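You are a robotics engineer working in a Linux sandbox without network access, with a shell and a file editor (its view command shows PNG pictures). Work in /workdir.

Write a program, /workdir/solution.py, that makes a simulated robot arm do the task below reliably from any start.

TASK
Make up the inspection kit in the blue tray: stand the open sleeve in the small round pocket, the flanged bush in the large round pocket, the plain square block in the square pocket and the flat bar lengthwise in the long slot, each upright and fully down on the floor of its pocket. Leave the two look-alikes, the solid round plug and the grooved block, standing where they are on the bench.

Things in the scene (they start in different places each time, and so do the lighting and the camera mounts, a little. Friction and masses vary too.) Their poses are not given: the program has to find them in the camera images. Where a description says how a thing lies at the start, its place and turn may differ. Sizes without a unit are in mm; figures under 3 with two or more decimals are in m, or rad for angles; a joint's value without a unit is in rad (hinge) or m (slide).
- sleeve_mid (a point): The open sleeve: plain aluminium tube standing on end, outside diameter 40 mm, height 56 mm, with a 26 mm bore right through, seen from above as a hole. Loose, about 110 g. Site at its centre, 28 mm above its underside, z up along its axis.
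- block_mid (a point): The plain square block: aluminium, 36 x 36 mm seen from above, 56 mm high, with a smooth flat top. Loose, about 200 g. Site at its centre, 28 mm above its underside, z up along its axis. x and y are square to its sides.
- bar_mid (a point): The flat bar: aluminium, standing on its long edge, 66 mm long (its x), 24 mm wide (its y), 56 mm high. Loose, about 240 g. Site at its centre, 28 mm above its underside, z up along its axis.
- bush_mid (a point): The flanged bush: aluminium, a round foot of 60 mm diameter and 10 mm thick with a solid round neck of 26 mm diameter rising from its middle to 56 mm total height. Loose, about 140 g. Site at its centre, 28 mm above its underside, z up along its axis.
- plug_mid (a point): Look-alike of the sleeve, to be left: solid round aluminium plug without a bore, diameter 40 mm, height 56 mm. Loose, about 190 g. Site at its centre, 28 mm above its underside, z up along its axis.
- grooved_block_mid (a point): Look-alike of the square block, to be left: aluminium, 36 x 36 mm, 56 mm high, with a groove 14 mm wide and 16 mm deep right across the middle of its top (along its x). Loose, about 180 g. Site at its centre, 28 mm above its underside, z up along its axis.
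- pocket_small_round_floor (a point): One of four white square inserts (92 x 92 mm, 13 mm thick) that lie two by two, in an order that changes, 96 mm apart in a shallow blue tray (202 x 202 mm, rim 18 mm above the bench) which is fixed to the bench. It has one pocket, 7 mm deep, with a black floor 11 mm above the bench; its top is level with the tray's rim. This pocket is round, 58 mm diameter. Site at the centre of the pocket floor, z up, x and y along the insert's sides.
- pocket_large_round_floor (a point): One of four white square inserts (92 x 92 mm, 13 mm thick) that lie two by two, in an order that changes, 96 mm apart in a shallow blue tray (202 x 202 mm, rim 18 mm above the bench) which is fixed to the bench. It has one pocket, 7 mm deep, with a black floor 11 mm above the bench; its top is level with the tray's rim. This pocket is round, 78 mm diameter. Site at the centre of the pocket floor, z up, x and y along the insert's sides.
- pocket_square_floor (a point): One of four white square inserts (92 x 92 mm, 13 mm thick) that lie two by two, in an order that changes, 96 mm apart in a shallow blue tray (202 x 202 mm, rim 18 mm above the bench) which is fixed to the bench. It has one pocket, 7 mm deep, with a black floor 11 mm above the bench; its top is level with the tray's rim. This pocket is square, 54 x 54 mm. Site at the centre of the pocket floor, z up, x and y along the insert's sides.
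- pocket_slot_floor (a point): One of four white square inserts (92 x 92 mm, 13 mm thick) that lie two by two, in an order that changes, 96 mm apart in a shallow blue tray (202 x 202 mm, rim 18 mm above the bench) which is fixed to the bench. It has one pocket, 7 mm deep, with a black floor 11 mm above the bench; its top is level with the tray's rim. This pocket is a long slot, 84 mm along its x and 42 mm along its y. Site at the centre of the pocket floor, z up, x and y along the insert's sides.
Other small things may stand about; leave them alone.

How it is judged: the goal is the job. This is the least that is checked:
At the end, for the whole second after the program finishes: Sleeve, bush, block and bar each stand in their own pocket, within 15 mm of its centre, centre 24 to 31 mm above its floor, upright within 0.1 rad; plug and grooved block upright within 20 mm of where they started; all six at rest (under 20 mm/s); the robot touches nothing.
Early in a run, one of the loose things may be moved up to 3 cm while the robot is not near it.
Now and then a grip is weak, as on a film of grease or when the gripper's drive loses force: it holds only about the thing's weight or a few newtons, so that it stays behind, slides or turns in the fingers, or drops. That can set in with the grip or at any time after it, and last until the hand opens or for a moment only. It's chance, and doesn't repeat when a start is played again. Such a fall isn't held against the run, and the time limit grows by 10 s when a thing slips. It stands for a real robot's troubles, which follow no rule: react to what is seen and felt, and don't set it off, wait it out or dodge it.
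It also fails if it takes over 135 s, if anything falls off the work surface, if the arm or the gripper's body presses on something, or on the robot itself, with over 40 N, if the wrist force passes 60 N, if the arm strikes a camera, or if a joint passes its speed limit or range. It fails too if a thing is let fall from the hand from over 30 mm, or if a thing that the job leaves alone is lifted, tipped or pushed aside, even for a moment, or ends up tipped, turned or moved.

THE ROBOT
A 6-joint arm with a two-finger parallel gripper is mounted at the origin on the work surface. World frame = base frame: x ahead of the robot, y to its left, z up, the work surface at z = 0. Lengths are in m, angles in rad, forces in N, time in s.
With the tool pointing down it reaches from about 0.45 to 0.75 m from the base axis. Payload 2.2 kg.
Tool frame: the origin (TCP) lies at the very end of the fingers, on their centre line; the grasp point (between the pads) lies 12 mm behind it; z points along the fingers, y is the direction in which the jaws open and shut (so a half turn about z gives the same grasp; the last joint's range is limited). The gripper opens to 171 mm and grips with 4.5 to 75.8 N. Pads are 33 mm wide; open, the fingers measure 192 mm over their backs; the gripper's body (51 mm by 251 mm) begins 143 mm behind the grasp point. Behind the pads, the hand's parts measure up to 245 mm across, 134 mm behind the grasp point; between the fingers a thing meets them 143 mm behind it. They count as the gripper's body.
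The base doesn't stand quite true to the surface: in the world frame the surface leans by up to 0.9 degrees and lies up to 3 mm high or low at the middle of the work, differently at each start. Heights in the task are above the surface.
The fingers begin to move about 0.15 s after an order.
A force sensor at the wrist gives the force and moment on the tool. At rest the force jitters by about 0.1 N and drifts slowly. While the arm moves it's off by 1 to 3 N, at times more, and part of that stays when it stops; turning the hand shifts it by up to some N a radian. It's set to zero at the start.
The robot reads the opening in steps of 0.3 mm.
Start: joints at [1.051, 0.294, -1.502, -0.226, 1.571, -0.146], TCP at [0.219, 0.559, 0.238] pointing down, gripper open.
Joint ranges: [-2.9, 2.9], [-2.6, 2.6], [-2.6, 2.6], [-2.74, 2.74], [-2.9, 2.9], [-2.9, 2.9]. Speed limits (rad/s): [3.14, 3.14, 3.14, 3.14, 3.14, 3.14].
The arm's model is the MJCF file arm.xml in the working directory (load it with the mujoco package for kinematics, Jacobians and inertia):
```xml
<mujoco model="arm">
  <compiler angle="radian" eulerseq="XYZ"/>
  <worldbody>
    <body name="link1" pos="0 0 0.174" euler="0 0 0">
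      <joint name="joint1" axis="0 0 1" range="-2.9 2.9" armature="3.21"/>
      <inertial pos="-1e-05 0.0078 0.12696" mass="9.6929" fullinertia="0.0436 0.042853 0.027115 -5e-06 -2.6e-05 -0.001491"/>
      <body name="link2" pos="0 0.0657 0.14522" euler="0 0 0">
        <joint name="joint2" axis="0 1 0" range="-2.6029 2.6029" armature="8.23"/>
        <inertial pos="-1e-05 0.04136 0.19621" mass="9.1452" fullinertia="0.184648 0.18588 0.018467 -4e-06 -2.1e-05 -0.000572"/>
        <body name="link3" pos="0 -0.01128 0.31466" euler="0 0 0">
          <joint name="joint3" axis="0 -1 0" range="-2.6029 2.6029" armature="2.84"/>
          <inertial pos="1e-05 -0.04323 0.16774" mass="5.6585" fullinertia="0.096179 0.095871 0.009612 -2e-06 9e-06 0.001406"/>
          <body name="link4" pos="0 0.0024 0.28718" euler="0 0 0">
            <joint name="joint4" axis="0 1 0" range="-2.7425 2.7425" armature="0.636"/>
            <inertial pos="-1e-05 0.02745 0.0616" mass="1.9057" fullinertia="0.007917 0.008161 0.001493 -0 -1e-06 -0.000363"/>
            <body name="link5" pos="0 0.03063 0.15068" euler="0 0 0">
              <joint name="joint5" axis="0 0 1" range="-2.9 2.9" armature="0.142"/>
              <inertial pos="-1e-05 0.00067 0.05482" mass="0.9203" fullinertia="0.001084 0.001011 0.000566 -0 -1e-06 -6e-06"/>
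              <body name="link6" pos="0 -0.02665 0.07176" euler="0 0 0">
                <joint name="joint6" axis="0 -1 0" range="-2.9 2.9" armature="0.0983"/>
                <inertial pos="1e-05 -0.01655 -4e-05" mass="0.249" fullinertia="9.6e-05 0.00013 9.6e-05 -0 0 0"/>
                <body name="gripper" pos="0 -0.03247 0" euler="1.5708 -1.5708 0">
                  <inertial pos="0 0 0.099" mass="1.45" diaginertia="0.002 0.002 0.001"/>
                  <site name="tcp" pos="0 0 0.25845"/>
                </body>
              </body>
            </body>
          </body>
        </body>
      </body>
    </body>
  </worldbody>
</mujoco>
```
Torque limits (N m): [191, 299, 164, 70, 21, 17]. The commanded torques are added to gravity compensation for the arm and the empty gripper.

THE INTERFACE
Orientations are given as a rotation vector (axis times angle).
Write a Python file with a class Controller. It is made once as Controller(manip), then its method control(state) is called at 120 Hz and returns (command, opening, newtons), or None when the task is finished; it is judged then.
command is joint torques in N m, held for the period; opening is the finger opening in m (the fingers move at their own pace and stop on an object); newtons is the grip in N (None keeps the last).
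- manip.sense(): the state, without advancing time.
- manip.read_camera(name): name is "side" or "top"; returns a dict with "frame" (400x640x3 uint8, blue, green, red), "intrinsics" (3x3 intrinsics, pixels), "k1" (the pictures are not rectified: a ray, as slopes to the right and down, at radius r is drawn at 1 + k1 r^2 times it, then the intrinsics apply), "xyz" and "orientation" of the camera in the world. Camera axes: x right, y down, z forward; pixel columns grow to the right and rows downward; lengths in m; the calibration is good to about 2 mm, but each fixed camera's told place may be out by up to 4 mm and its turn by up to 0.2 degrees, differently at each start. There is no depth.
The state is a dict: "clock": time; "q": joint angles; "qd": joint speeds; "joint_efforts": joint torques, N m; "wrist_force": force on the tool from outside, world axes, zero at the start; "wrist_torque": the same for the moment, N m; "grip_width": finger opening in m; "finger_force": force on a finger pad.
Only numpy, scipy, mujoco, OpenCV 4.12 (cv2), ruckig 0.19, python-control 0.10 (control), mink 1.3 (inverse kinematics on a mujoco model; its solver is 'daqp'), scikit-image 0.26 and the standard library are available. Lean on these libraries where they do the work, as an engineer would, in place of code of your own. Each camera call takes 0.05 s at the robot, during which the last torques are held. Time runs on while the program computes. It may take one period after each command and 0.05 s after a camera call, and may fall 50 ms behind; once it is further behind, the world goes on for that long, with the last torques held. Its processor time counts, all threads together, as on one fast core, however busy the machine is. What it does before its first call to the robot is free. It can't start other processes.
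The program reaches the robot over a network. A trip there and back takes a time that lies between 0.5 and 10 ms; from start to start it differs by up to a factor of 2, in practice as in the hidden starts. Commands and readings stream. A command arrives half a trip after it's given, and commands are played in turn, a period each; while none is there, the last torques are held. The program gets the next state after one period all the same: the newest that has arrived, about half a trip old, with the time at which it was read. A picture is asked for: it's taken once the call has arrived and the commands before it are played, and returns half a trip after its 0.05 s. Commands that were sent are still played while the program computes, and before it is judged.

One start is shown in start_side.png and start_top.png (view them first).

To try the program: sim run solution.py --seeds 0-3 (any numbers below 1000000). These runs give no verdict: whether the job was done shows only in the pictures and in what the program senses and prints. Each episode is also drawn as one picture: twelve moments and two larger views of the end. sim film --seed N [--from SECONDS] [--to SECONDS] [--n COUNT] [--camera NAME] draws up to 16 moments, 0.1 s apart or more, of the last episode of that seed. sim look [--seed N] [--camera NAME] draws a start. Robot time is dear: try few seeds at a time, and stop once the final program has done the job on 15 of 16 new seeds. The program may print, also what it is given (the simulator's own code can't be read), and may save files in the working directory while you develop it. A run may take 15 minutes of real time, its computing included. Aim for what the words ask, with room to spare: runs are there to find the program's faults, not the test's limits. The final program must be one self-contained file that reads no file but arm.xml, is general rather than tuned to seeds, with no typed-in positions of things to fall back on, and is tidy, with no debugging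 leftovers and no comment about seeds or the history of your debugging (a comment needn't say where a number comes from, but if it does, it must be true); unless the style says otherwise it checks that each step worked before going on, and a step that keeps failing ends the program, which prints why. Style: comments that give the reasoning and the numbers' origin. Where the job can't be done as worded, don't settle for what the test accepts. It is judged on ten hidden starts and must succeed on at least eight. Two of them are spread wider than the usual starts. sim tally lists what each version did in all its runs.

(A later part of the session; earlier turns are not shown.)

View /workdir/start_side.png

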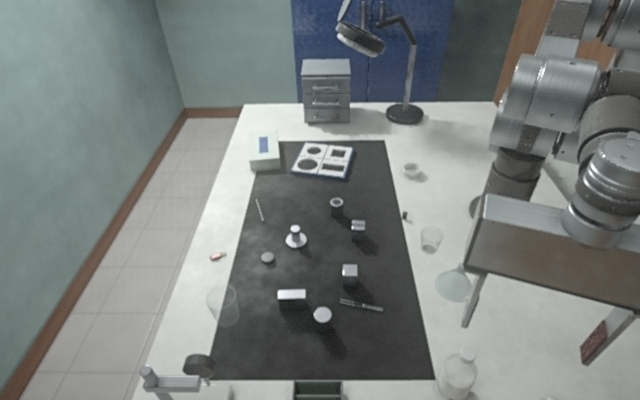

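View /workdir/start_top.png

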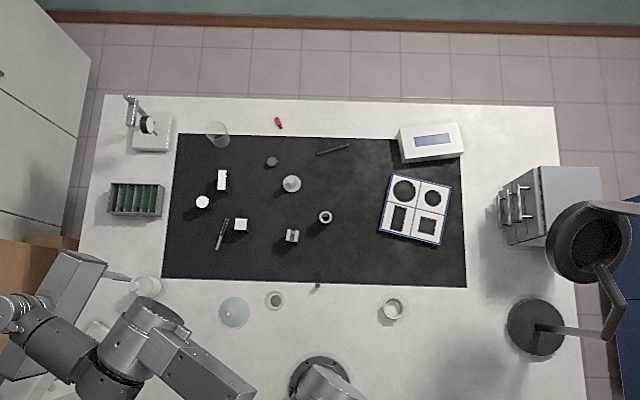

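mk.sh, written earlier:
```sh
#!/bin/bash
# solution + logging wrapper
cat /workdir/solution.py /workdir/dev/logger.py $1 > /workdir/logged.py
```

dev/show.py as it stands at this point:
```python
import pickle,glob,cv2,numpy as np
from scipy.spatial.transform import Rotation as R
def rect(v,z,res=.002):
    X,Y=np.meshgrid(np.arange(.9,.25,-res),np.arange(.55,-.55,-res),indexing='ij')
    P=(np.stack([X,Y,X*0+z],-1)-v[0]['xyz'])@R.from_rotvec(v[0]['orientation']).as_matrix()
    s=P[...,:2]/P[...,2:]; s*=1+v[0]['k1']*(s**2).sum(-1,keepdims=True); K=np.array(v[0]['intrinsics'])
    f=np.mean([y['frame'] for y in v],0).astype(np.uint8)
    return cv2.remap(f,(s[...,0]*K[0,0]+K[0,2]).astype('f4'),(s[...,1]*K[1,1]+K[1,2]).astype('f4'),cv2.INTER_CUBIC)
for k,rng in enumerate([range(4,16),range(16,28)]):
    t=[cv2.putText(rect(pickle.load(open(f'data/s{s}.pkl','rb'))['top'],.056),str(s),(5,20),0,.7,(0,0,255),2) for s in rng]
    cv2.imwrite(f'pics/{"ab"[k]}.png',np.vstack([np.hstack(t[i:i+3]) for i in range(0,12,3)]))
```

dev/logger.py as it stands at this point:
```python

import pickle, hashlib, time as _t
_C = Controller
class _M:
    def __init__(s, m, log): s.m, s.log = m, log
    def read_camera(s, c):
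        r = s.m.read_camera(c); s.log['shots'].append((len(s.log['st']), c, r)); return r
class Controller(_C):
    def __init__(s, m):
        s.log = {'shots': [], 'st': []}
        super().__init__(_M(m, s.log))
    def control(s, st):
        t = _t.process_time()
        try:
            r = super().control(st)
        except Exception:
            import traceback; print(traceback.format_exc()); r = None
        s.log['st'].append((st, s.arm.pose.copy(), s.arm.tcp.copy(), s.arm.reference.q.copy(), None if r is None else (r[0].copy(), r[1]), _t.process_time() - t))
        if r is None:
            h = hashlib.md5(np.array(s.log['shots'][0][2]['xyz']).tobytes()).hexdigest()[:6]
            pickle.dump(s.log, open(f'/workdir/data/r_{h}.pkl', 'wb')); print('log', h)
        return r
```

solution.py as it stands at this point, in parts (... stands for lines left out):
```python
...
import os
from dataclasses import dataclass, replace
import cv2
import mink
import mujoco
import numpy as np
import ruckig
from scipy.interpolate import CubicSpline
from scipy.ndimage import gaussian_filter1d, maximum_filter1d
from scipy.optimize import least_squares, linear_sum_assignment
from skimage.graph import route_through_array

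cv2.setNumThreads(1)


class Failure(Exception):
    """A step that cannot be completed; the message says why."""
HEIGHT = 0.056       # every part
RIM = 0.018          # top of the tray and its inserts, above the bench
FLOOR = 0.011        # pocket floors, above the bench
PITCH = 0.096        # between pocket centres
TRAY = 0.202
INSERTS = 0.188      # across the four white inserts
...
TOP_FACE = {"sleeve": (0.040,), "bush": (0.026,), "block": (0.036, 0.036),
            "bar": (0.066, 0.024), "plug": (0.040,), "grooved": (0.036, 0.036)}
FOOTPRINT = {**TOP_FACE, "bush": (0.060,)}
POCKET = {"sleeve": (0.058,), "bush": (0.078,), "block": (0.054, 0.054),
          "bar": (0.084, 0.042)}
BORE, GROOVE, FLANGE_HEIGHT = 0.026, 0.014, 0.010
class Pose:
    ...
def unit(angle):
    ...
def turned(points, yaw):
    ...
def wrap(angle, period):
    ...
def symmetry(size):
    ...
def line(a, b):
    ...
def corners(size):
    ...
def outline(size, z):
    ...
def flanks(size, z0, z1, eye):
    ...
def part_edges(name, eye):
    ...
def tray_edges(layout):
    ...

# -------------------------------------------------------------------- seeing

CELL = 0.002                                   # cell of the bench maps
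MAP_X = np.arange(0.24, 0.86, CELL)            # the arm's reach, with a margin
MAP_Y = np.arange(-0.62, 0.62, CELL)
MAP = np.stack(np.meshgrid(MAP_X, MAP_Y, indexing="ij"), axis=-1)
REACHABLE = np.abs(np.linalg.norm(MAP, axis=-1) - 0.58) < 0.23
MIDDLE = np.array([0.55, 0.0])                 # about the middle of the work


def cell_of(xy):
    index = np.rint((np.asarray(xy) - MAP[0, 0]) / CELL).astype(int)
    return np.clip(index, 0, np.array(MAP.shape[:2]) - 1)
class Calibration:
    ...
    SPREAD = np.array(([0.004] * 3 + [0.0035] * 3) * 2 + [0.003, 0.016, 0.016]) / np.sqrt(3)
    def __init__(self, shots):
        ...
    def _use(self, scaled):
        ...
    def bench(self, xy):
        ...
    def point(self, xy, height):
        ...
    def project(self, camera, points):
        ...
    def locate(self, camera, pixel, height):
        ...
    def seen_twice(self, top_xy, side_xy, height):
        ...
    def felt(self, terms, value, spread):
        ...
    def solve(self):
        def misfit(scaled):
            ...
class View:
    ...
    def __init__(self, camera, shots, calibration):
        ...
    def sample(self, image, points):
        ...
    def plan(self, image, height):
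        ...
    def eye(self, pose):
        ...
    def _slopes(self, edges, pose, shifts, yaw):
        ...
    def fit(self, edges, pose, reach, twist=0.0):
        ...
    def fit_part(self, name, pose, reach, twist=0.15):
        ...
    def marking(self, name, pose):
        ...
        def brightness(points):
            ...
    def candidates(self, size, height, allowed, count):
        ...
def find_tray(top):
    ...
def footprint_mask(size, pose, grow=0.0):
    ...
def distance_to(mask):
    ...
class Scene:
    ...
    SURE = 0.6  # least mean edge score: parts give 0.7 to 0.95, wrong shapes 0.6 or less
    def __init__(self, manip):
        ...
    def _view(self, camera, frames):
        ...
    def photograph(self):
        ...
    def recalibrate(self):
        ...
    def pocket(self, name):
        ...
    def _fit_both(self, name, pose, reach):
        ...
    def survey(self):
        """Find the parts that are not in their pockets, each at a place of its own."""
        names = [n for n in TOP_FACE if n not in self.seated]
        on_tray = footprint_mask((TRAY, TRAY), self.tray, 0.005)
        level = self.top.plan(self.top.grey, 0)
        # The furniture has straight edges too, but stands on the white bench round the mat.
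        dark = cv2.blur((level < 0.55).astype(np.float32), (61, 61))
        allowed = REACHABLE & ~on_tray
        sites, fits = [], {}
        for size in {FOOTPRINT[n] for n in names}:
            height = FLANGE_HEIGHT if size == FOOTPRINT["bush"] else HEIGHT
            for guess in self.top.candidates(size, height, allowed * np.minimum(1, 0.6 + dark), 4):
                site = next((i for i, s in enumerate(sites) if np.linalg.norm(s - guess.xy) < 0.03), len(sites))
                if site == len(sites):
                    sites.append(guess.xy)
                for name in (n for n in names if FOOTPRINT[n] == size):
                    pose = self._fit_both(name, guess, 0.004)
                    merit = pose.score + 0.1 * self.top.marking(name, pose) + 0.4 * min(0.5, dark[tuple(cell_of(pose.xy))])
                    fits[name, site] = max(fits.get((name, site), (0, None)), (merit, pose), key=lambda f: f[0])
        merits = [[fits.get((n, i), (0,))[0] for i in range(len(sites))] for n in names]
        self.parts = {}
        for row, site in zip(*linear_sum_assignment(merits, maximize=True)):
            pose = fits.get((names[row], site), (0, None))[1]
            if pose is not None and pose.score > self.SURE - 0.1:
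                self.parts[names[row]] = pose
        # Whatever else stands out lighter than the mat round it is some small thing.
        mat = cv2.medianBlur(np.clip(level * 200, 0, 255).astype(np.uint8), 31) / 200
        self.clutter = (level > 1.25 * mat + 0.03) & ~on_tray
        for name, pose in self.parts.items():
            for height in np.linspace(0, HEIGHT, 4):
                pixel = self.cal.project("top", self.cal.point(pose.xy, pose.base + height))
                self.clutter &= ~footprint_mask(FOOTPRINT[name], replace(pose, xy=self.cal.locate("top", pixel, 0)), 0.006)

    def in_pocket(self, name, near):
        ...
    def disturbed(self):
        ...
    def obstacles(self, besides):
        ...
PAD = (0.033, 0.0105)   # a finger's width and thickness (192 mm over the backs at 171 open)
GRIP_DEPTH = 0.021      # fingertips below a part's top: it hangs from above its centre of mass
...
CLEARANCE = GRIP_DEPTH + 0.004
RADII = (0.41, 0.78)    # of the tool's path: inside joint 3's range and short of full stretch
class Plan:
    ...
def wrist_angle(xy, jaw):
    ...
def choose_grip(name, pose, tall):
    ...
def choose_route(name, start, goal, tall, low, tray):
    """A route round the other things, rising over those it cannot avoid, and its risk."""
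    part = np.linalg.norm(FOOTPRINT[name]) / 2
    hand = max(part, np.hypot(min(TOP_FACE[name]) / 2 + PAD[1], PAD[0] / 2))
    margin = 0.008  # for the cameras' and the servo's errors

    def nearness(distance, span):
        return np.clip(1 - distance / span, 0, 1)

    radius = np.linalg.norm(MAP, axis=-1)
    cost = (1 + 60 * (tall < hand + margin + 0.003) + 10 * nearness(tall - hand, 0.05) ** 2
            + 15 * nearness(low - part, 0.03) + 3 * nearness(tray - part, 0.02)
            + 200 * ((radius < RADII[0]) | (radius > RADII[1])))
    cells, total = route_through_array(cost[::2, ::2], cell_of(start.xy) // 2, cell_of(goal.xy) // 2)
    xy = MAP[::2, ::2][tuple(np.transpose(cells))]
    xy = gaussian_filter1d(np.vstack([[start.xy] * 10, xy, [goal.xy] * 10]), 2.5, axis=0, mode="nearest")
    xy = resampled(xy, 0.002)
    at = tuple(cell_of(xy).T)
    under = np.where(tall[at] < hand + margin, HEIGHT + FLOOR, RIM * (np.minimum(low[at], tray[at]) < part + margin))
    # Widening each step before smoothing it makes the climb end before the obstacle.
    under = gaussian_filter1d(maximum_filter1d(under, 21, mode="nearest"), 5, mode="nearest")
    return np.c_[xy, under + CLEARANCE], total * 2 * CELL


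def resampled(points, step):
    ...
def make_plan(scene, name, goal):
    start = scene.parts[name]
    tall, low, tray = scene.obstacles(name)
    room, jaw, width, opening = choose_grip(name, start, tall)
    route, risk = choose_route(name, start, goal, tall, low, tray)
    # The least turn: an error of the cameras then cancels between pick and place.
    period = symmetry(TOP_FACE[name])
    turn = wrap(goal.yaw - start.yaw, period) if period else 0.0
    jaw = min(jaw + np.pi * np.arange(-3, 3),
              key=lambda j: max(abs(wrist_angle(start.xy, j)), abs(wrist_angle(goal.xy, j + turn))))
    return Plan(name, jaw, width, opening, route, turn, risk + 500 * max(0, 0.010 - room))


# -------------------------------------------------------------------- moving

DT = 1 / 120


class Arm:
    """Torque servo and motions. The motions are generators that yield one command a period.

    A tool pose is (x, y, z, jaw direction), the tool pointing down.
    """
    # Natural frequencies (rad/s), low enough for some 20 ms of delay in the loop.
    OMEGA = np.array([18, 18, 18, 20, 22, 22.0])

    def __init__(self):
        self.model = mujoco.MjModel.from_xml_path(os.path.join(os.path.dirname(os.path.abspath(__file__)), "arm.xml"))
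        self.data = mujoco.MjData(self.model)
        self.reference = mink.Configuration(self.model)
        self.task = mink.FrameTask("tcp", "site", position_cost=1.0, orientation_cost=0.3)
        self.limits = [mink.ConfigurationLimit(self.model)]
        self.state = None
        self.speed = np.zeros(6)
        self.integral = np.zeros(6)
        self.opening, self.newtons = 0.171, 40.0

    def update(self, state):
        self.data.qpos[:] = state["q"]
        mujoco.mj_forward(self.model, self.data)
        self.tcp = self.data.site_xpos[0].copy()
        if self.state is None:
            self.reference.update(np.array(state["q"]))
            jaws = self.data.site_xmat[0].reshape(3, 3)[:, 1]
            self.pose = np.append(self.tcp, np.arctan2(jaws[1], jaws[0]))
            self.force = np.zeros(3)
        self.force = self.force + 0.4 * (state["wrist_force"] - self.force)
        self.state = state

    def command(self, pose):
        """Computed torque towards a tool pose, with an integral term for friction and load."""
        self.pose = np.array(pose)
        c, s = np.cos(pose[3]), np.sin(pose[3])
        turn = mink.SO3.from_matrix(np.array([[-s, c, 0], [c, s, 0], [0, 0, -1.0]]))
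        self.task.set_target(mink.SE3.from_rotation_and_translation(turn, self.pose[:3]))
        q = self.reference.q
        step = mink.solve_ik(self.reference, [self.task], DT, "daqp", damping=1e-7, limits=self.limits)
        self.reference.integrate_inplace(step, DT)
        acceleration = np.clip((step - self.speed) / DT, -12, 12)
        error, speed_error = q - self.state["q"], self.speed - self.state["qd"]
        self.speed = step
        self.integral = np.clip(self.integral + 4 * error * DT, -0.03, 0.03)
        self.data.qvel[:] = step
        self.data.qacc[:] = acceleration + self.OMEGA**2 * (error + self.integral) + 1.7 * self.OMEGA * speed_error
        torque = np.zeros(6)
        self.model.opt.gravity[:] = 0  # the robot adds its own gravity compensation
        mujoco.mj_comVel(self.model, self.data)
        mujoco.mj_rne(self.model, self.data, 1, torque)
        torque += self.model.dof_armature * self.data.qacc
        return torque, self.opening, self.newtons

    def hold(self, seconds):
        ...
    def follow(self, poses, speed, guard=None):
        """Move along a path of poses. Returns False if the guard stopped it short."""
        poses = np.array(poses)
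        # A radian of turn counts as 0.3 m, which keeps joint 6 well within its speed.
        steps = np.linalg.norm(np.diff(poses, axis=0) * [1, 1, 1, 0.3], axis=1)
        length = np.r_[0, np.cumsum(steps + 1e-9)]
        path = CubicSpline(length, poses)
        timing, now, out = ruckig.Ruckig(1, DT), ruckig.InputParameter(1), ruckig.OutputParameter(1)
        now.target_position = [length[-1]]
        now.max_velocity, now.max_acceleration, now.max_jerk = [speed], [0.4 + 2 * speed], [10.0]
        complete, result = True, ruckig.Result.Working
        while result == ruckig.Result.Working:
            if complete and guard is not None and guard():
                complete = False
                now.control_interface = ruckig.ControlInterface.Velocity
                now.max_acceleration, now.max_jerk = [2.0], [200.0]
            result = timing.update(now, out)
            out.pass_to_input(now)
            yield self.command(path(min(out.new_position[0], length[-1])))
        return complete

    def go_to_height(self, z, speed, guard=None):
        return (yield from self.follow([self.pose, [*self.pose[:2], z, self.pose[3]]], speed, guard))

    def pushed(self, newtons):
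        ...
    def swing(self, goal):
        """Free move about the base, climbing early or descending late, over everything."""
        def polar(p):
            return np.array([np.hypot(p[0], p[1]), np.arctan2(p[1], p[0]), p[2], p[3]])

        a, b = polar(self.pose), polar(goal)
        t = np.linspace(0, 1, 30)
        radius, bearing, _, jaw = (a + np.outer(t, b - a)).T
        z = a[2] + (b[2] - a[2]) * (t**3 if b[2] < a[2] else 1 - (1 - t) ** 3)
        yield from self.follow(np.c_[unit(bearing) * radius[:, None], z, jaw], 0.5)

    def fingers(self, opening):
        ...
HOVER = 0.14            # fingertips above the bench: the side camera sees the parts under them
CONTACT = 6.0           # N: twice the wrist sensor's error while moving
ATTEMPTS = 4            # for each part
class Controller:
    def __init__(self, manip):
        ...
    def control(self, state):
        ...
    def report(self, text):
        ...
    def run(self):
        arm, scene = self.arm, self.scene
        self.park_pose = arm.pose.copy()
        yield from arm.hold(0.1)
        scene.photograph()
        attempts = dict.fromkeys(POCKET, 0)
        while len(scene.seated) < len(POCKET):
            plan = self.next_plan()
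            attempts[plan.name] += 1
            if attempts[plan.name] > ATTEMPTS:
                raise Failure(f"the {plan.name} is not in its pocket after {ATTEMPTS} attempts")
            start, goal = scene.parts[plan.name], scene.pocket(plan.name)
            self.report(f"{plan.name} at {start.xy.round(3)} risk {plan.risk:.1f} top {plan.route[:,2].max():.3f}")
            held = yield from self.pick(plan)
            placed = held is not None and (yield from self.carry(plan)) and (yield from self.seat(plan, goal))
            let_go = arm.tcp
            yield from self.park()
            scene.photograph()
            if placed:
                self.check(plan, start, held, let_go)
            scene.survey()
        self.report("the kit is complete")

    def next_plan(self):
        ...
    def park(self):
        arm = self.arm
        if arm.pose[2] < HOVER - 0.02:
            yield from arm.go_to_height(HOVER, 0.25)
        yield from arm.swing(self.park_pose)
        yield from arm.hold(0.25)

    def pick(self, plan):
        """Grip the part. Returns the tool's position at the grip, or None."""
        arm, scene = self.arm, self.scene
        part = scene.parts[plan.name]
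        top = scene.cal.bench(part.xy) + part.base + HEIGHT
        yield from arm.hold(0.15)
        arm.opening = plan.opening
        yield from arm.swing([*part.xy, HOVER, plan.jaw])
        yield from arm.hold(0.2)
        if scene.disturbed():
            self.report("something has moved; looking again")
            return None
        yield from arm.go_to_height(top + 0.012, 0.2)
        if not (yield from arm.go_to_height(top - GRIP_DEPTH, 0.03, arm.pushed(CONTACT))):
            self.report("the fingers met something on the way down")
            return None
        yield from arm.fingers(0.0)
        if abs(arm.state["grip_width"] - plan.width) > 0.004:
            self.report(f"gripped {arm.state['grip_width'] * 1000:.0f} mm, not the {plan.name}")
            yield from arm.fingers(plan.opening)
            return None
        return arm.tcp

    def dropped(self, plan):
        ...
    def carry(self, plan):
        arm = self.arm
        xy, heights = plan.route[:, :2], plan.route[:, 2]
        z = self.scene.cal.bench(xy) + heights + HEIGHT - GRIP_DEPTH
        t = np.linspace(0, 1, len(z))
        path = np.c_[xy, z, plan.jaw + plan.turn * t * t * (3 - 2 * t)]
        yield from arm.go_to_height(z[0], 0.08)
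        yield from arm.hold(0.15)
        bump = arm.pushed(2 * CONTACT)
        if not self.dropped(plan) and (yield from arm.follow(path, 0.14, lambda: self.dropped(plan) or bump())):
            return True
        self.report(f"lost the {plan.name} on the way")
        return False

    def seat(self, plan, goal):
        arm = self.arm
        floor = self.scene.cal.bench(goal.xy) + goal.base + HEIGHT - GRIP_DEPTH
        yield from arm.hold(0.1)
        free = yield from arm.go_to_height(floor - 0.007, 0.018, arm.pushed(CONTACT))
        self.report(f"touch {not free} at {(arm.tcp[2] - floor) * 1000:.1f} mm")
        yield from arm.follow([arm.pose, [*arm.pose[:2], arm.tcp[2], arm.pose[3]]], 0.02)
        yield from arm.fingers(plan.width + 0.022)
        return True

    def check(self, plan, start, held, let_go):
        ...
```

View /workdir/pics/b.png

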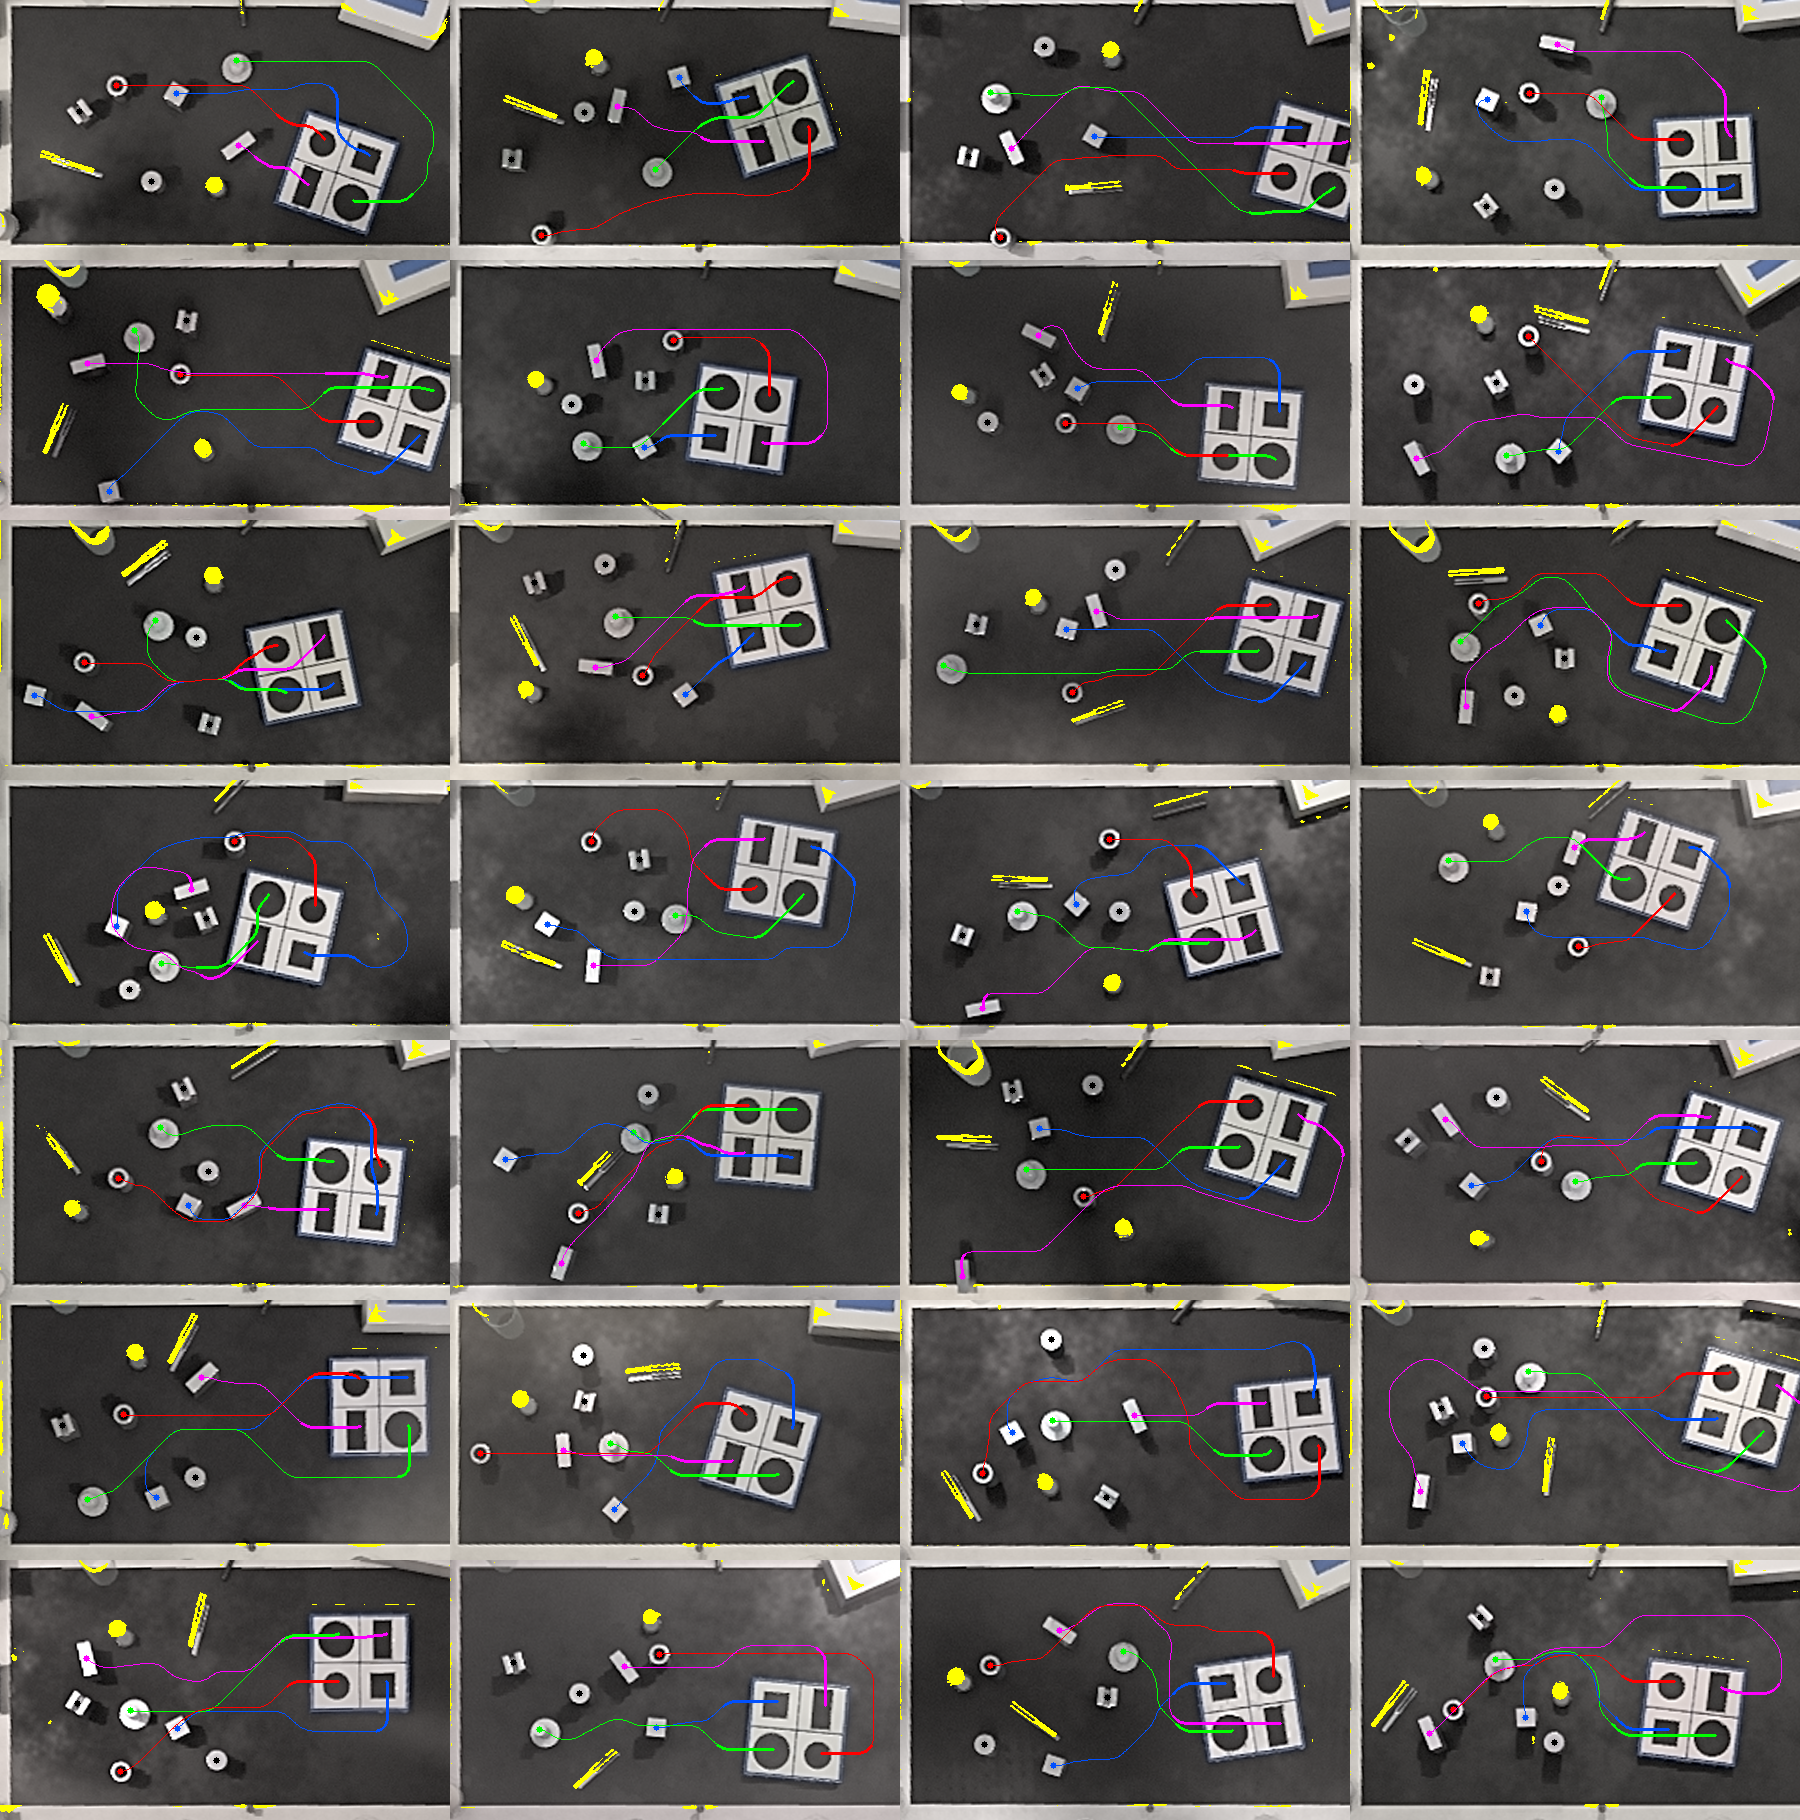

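```bash
cd /workdir; sed -i 's/MAP, axis=-1) - 0.58) < 0.23/MAP, axis=-1) - 0.6) < 0.25/' solution.py; dev/mk.sh; time sim run logged.py --seeds 0
```

```text
seed 0: stopped at 0.92 s: the force at the wrist passed 60 N (0.92 s, 0.41 s of it while the program computed)
  peaks (forces smoothed over 0.04 s; joint_speed as a share of its limit): {'wrist_N': 74.59, 'joint_speed': 0.73}
  printed:
      0.1 s: block at [0.611 0.166] risk 0.9 top 0.043
seed 0 drawn, picture: /workdir/pics/film_29_0.png
1 run

real	0m4.790s
user	0m0.023s
sys	0m0.004s
```

```bash
cd /workdir; python - <<'E'
s=open('solution.py').read()
def rep(a,b,n=1):
    global s
    assert s.count(a)>=1,a
    s=s.replace(a,b)
rep("from skimage.graph","from scipy.spatial.transform import Rotation\nfrom skimage.graph")
rep("A tool pose is (x, y, z, jaw direction), the tool pointing down.","A tool pose is (x, y, z, jaw direction, roll, pitch); it points down when the last two are 0.")
rep("        self.state = None\n        self.speed = np.zeros(6)\n        self.integral = np.zeros(6)\n","        self.model.opt.gravity[:] = 0  # the robot adds its own gravity compensation\n        self.pose = self.force = np.zeros(6)\n        self.force = np.zeros(3)\n")
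rep("self.pose = self.force = np.zeros(6)","self.pose = np.zeros(6)")
rep("        self.model.opt.gravity[:] = 0  # the robot adds its own gravity compensation\n        mujoco.mj_comVel","        mujoco.mj_comVel")
a=s.index("        if self.state is None:"); b=s.index("        self.force = self.force + 0.4")
s=s[:a]+s[b:]
rep("    def command(self, pose):",'''    def rest(self):
        """Leave the arm to gravity compensation and friction, which hold it still.

        Camera calls and long computations freeze the last torques, so these must be zero.
        """
        yield np.zeros(6), self.opening, self.newtons

    def resume(self):
        """Start the servo afresh from where the arm now is."""
        for _ in range(3):  # until a reading from after the pause has arrived
            yield from self.rest()
        self.reference.update(np.array(self.state["q"]))
        angles = Rotation.from_matrix(self.data.site_xmat[0].reshape(3, 3) @ DOWN).as_euler("ZXY")
        angles[0] = self.pose[3] + wrap(angles[0] - self.pose[3], 2 * np.pi)
        self.pose = np.r_[self.tcp, angles]
        self.speed, self.integral = np.zeros(6), np.zeros(6)

    def command(self, pose):''')
rep('''        c, s = np.cos(pose[3]), np.sin(pose[3])
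        turn = mink.SO3.from_matrix(np.array([[-s, c, 0], [c, s, 0], [0, 0, -1.0]]))
''','''        turn = mink.SO3.from_matrix(Rotation.from_euler("ZXY", pose[3:]).as_matrix() @ DOWN)
''')
rep("DT = 1 / 120\n","DT = 1 / 120\nDOWN = np.array([[0, 1, 0], [1, 0, 0], [0, 0, -1.0]])  # tool down, jaws along x; its own inverse\n")
rep("[1, 1, 1, 0.3]","[1, 1, 1, 0.3, 0.3, 0.3]")
rep("[self.pose, [*self.pose[:2], z, self.pose[3]]]","[self.pose, [*self.pose[:2], z, *self.pose[3:]]]")
rep("np.arctan2(p[1], p[0]), p[2], p[3]])","np.arctan2(p[1], p[0]), *p[2:]])")
rep("        radius, bearing, _, jaw = (a + np.outer(t, b - a)).T\n        z = a[2]","        path = a + np.outer(t, b - a)\n        path[:, :2] = unit(path[:, 1]) * path[:, :1]\n        path[:, 2] = a[2]")
rep("np.c_[unit(bearing) * radius[:, None], z, jaw], 0.5","path, 0.5")
rep('''        self.park_pose = arm.pose.copy()
        yield from arm.hold(0.1)
''','''        yield from arm.resume()
        self.park_pose = np.r_[arm.pose[:4], 0, 0]
''')
rep("        yield from arm.hold(0.25)\n\n    def pick","        yield from arm.hold(0.25)\n        yield from arm.rest()\n\n    def pick")
rep("        yield from arm.hold(0.15)\n        arm.opening","        yield from arm.resume()\n        arm.opening")
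rep("HOVER, plan.jaw])","HOVER, plan.jaw, 0, 0])")
rep("        if scene.disturbed():\n","        yield from arm.rest()\n        disturbed = scene.disturbed()\n        yield from arm.resume()\n        if disturbed:\n")
rep("yield from arm.go_to_height(top + 0.012, 0.2)","yield from arm.follow([arm.pose, [*part.xy, top + 0.012, plan.jaw, 0, 0]], 0.2)")
rep("(3 - 2 * t)]","(3 - 2 * t), 0 * t, 0 * t]")
rep("yield from arm.follow([arm.pose, [*arm.pose[:2], arm.tcp[2], arm.pose[3]]], 0.02)","yield from arm.go_to_height(arm.tcp[2], 0.02)")
open('solution.py','w').write(s)
E
cat > dev/logger.py <<'E'

import pickle, hashlib, time as _t
_C = Controller
class _M:
    def __init__(s, m, o): s.m, s.o = m, o
    def read_camera(s, c):
        r = s.m.read_camera(c)
        if s.o.f is None:
            h = hashlib.md5(np.array(r['xyz']).tobytes()).hexdigest()[:6]
            s.o.f = open(f'/workdir/data/r_{h}.pkl', 'wb', buffering=0); print('log', h)
        pickle.dump(('shot', s.o.arm.state['clock'], c, r), s.o.f); return r
class Controller(_C):
    def __init__(s, m):
        s.f = None
        super().__init__(_M(m, s))
    def control(s, st):
        t = _t.process_time()
        try:
            r = super().control(st)
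        except Exception:
            import traceback; print(traceback.format_exc()); r = None
        if s.f: s.f.write(pickle.dumps(('st', np.r_[st['clock'], st['q'], st['qd'], st['wrist_force'], st['wrist_torque'], st['grip_width'], st['finger_force'], s.arm.pose, s.arm.tcp, s.arm.reference.q, np.zeros(6) if r is None else r[0], _t.process_time() - t])))
        return r
E
cat > dev/lg.py <<'E'
import pickle,numpy as np,cv2,sys
def load(h):
    f=open(f'/workdir/data/r_{h}.pkl','rb');S=[];P=[]
    try:
        while 1:
            x=pickle.load(f); (S.append(x[1]) if x[0]=='st' else P.append(x[1:]))
    except Exception: pass
    S=np.array(S);d={};i=0
    for n,k in (('t',1),('q',6),('qd',6),('F',3),('T',3),('w',1),('ff',1),('pose',6),('tcp',3),('qr',6),('tau',6),('cpu',1)):
        d[n]=S[:,i:i+k] if k>1 else S[:,i]; i+=k
    return d,P
def plot(d,t0=0,t1=999,out='/workdir/pics/a.png'):
    m=(d['t']>=t0)&(d['t']<=t1);t=d['t'][m]
    rows=[('tcp err mm',(d['tcp']-d['pose'][:,:3])*1e3),('q err mrad',(d['qr']-d['q'])*1e3),('F',d['F']),('width mm, finger N',np.c_[d['w']*1e3,d['ff']]),('z mm',d['tcp'][:,2:]*1e3),('tau',d['tau'])]
    W,H=1700,210;im=np.full((H*len(rows),W,3),255,'u1')
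    for k,(n,y) in enumerate(rows):
        y=y[m];lo,hi=y.min(),y.max()+1e-9
        for x in np.arange(np.ceil(t[0]),t[-1],1 if t[-1]-t[0]<25 else 5):
            u=int((x-t[0])/(t[-1]-t[0])*W);cv2.line(im,(u,k*H),(u,k*H+H),(225,)*3);cv2.putText(im,'%d'%x,(u,k*H+H-3),0,.4,(0,0,0))
        z=int(k*H+H-10-(0-lo)/(hi-lo)*(H-20))
        if lo<0<hi: cv2.line(im,(0,z),(W,z),(180,)*3)
        for j in range(y.shape[1]):
            cv2.polylines(im,[np.c_[(t-t[0])/(t[-1]-t[0])*W,k*H+H-10-(y[:,j]-lo)/(hi-lo)*(H-20)].astype('i4')],0,[(0,0,255),(0,160,0),(255,0,0),(0,160,200),(200,0,200),(0,0,0)][j])
        cv2.putText(im,f'{n} {lo:.2f}..{hi:.2f}',(5,k*H+15),0,.55,(0,0,0))
    cv2.imwrite(out,im)
if __name__=='__main__':
    d,P=load(sys.argv[1]);plot(d,*map(float,sys.argv[2:]));print('cpu median',np.median(d['cpu']))
E
dev/mk.sh; time sim run logged.py --seeds 0
```

```text
seed 0: ran (75.92 s, 2.92 s of it while the program computed)
  peaks (forces smoothed over 0.04 s; joint_speed as a share of its limit): {'wrist_N': 6.78, 'joint_speed': 0.4}
  printed:
    log d04ce4
      0.0 s: bush at [0.678 0.047] risk 1.0 top 0.043
      moved block [0.00977778 0.01311111] 0.8574191997275654 0.1795573550752201 0.8682206297598115
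      4.8 s: something has moved; looking again
      7.8 s: bush at [0.678 0.046] risk 1.0 top 0.043
     22.2 s: touch True at -0.7 mm
      in pocket bush [0.0007 0.    ] [0.0005 0.0002] 0.64
     26.8 s: block at [0.62 0.18] risk 0.9 top 0.043
     39.3 s: touch True at 0.2 mm
      in pocket block [-0.0002  0.0013] [0.0002 0.001 ] 0.71
     43.3 s: bar at [0.508 0.041] risk 0.5 top 0.043
     53.9 s: touch True at 0.1 mm
      in pocket bar [ 0.0011 -0.0009] [ 0.0013 -0.001 ] 0.64
     57.8 s: sleeve at [0.627 0.284] risk 0.8 top 0.043
     69.6 s: touch True at 0.2 mm
      in pocket sleeve [ 0.0011 -0.0002] [ 0.0009 -0.0002] 0.72
     74.2 s: the kit is complete
seed 0 drawn, picture: /workdir/pics/film_30_0.png
1 run

real	1m17.965s
user	0m0.030s
sys	0m0.004s
```

```bash
cd /workdir; python dev/lg.py d04ce4 7 44
```

View /workdir/pics/a.png

View /workdir/pics/film_30_0.png

```text
cpu median 0.0
```

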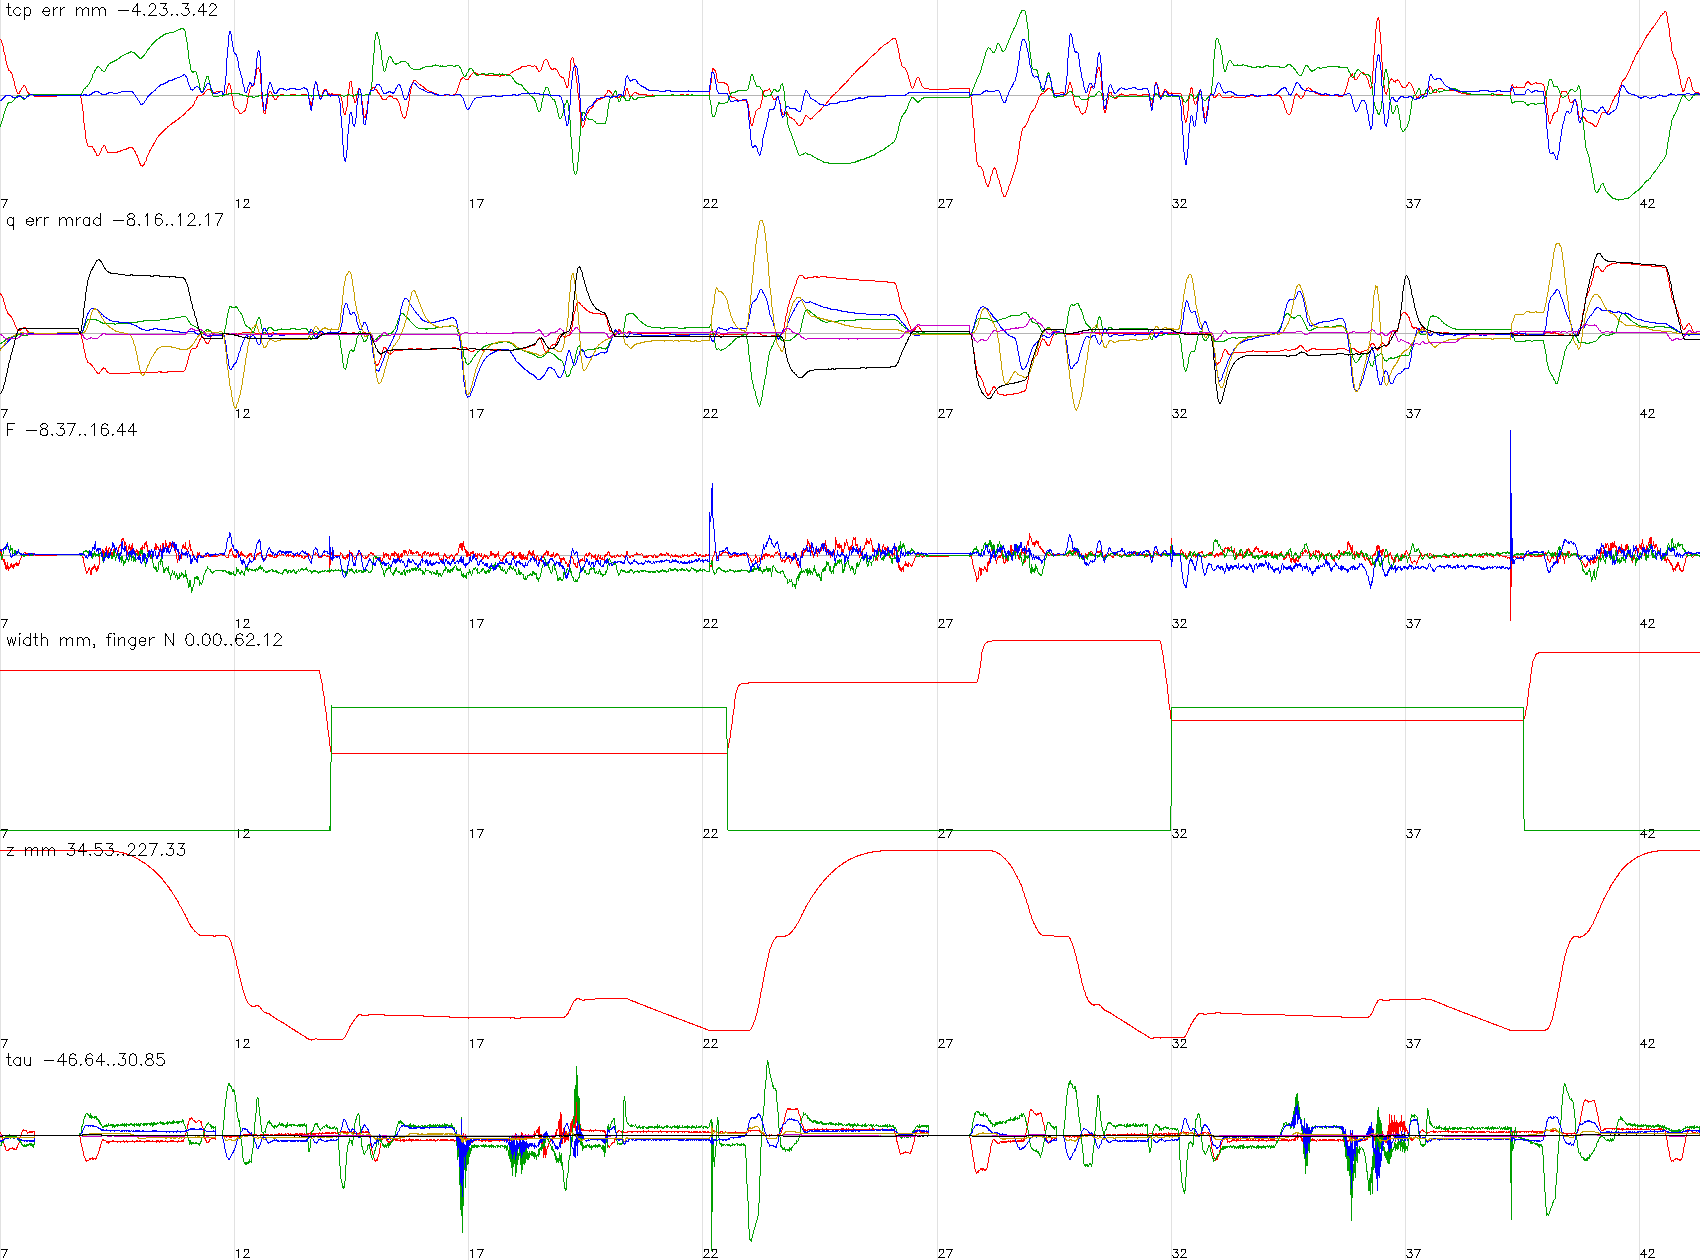

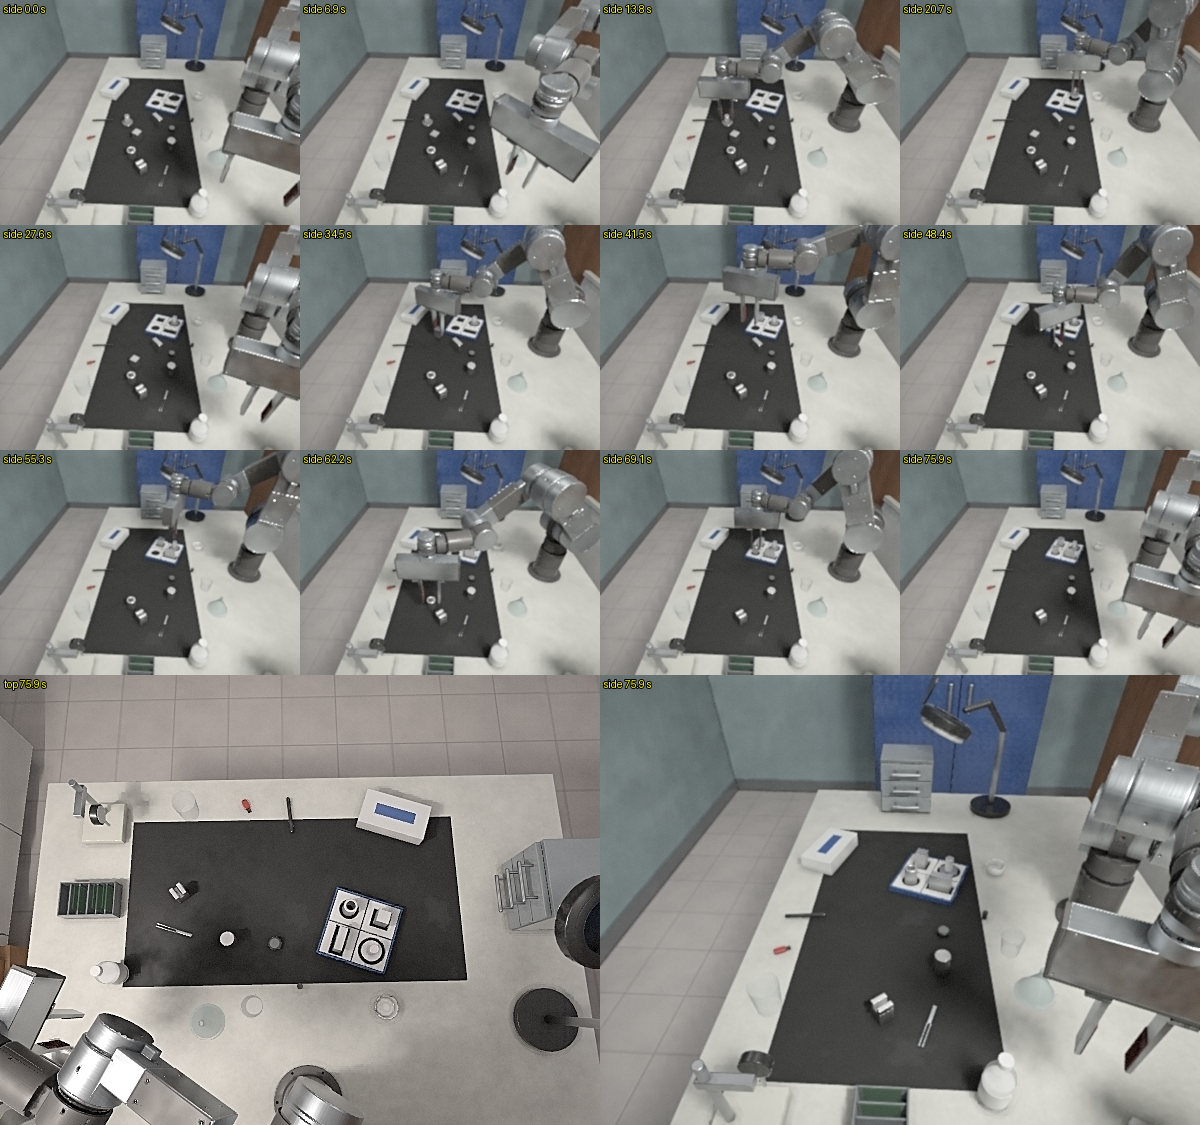

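```bash
cd /workdir; python - <<'E'
s=open('solution.py').read()
def rep(a,b,n=1):
    global s
    assert s.count(a)>=1,a
    s=s.replace(a,b)
rep("    return np.c_[xy, under + CLEARANCE], total * 2 * CELL","    return resampled(np.c_[xy, under + CLEARANCE], 0.010), total * 2 * CELL")
rep("(level > 1.25 * mat + 0.03) & ~on_tray","(level > 1.25 * mat + 0.03) & ~footprint_mask((TRAY, TRAY), self.tray, 0.012)")
open('solution.py','w').write(s)
E
dev/mk.sh; time sim run logged.py --seeds 1-6
```

```text
seed 1: ran (64.38 s, 2.7 s of it while the program computed)
  peaks (forces smoothed over 0.04 s; joint_speed as a share of its limit): {'wrist_N': 6.39, 'joint_speed': 0.46}
  printed:
    log 0cfa4f
      0.0 s: bush at [0.461 0.107] risk 1.0 top 0.043
     12.4 s: touch True at 0.1 mm
      in pocket bush [-0.0013  0.0004] [-0.0015  0.0006] 0.68
     17.1 s: sleeve at [0.32  0.318] risk 0.9 top 0.043
     29.5 s: touch True at 0.5 mm
      in pocket sleeve [-0.0004  0.0007] [-0.0006  0.0008] 0.7
     33.5 s: bar at [0.588 0.185] risk 0.8 top 0.043
     44.4 s: touch True at 0.9 mm
      in pocket bar [0.0009 0.0051] [0.0013 0.0049] 0.66
     48.3 s: block at [0.646 0.057] risk 0.5 top 0.043
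     58.2 s: touch True at 0.1 mm
      in pocket block [0.     0.0013] [-0.      0.0013] 0.68
     62.6 s: the kit is complete
seed 2: ran (77.84 s, 3.05 s of it while the program computed)
  peaks (forces smoothed over 0.04 s; joint_speed as a share of its limit): {'wrist_N': 6.42, 'joint_speed': 0.46}
  printed:
    log f95bfc
      0.0 s: bar at [0.503 0.296] risk 1.4 top 0.043
      moved bar [0.00933333 0.02733333] 0.810345727482801 0.1565955293634181 0.8725720511653261
      3.5 s: something has moved; looking again
      5.2 s: bush at [0.614 0.337] risk 1.4 top 0.043
     19.6 s: touch True at 2.5 mm
      in pocket bush [ 0.0044 -0.0002] [ 0.0047 -0.0006] 0.66
     24.5 s: bar at [0.509 0.323] risk 1.4 top 0.043
     39.6 s: touch True at 1.8 mm
      in pocket bar [0.0036 0.0018] [0.0039 0.0014] 0.64
     44.7 s: block at [0.522 0.131] risk 0.7 top 0.043
     55.5 s: touch True at 4.4 mm
      in pocket block [0.0013 0.0016] [0.0012 0.0016] 0.58
     59.8 s: sleeve at [0.319 0.32 ] risk 1.0 top 0.043
     71.9 s: touch True at 1.3 mm
      in pocket sleeve [ 0.0016 -0.0013] [ 0.0013 -0.0012] 0.56
     76.1 s: the kit is complete
seed 3: ran (68.73 s, 2.24 s of it while the program computed)
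  peaks (forces smoothed over 0.04 s; joint_speed as a share of its limit): {'wrist_N': 6.3, 'joint_speed': 0.39}
  printed:
    log a28f24
      0.0 s: bar at [0.711 0.105] risk 0.8 top 0.043
     14.1 s: touch True at -2.5 mm
      in pocket bar [ 0.0016 -0.0004] [ 0.0015 -0.0004] 0.76
     18.4 s: block at [0.598 0.245] risk 1.4 top 0.043
     31.1 s: touch True at -3.2 mm
      in pocket block [-0.002   0.0007] [-0.0022  0.0008] 0.65
     35.2 s: bush at [0.605 0.017] risk 0.6 top 0.043
     46.5 s: touch True at -1.4 mm
      in pocket bush [ 0.0018 -0.0002] [ 0.0016 -0.0001] 0.63
     51.0 s: sleeve at [0.593 0.162] risk 0.6 top 0.043
     62.4 s: touch True at -1.8 mm
      in pocket sleeve [ 0.0011 -0.0002] [ 0.0009 -0.0001] 0.59
     67.0 s: the kit is complete
seed 4: ran (75.86 s, 2.96 s of it while the program computed)
  peaks (forces smoothed over 0.04 s; joint_speed as a share of its limit): {'wrist_N': 5.69, 'joint_speed': 0.4}
  printed:
    log 2a732d
      0.0 s: block at [0.336 0.301] risk 1.2 top 0.043
     14.9 s: touch True at 4.2 mm
      in pocket block [-0.0018  0.0013] [-0.0018  0.0015] 0.51
     19.9 s: bush at [0.659 0.249] risk 1.7 top 0.043
     34.4 s: touch True at 1.4 mm
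      in pocket bush [ 0.0002 -0.0009] [ 0.0001 -0.0008] 0.62
     39.4 s: sleeve at [0.563 0.174] risk 0.7 top 0.043
     51.4 s: touch True at 1.5 mm
      in pocket sleeve [0. 0.] [ 0.0002 -0.    ] 0.67
     56.1 s: bar at [0.592 0.343] risk 0.9 top 0.043
     69.7 s: touch True at 1.5 mm
      in pocket bar [-0.0011 -0.0011] [-0.0009 -0.0013] 0.52
     74.1 s: the kit is complete
seed 5: ran (71.81 s, 3.12 s of it while the program computed)
  peaks (forces smoothed over 0.04 s; joint_speed as a share of its limit): {'wrist_N': 6.72, 'joint_speed': 0.43}
  printed:
    log b08e15
      0.0 s: sleeve at [0.638 0.073] risk 0.6 top 0.043
      moved block [ 0.01888889 -0.01355556] 0.7111174575433538 0.09573839662079876 0.8086048702386004
      4.7 s: something has moved; looking again
      7.6 s: sleeve at [0.638 0.073] risk 0.6 top 0.043
     19.1 s: touch True at -1.2 mm
      in pocket sleeve [-0.0018  0.0009] [-0.0014  0.0007] 0.7
     23.6 s: bar at [0.599 0.226] risk 1.1 top 0.043
     37.7 s: touch True at -1.7 mm
      in pocket bar [0.0004 0.0018] [0.0004 0.0018] 0.74
     41.7 s: block at [0.444 0.116] risk 0.4 top 0.043
     52.0 s: touch True at -0.2 mm
      in pocket block [ 0.002  -0.0002] [ 0.0022 -0.0003] 0.72
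     56.4 s: bush at [0.433 0.252] risk 0.8 top 0.043
     66.4 s: touch True at 0.1 mm
      in pocket bush [ 0.0002 -0.0004] [ 0.     -0.0003] 0.61
     70.0 s: the kit is complete
seed 6: ran (67.49 s, 2.93 s of it while the program computed)
  peaks (forces smoothed over 0.04 s; joint_speed as a share of its limit): {'wrist_N': 6.75, 'joint_speed': 0.42}
  printed:
    log 40d9db
      0.0 s: bush at [0.465 0.079] risk 0.9 top 0.043
     12.4 s: touch True at -0.2 mm
      in pocket bush [ 0.0004 -0.0013] [ 0.0003 -0.0012] 0.65
     17.1 s: block at [0.541 0.165] risk 0.9 top 0.043
     29.3 s: touch True at -2.6 mm
      in pocket block [ 0.0007 -0.0022] [ 0.0004 -0.0021] 0.67
     33.4 s: sleeve at [0.454 0.179] risk 0.6 top 0.043
     44.8 s: touch True at -0.6 mm
      in pocket sleeve [-0.0007  0.0002] [-0.0007  0.0003] 0.66
     49.3 s: bar at [0.647 0.242] risk 1.2 top 0.043
     61.7 s: touch True at 0.2 mm
      in pocket bar [0.0007 0.0011] [0.0007 0.001 ] 0.62
     65.7 s: the kit is complete
seed 1 drawn, picture: /workdir/pics/film_36_1.png
seed 2 drawn, picture: /workdir/pics/film_36_2.png
seed 3 drawn, picture: /workdir/pics/film_36_3.png
seed 4 drawn, picture: /workdir/pics/film_36_4.png
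seed 5 drawn, picture: /workdir/pics/film_36_5.png
seed 6 drawn, picture: /workdir/pics/film_36_6.png
6 run

real	2m5.880s
user	0m0.020s
sys	0m0.008s
```

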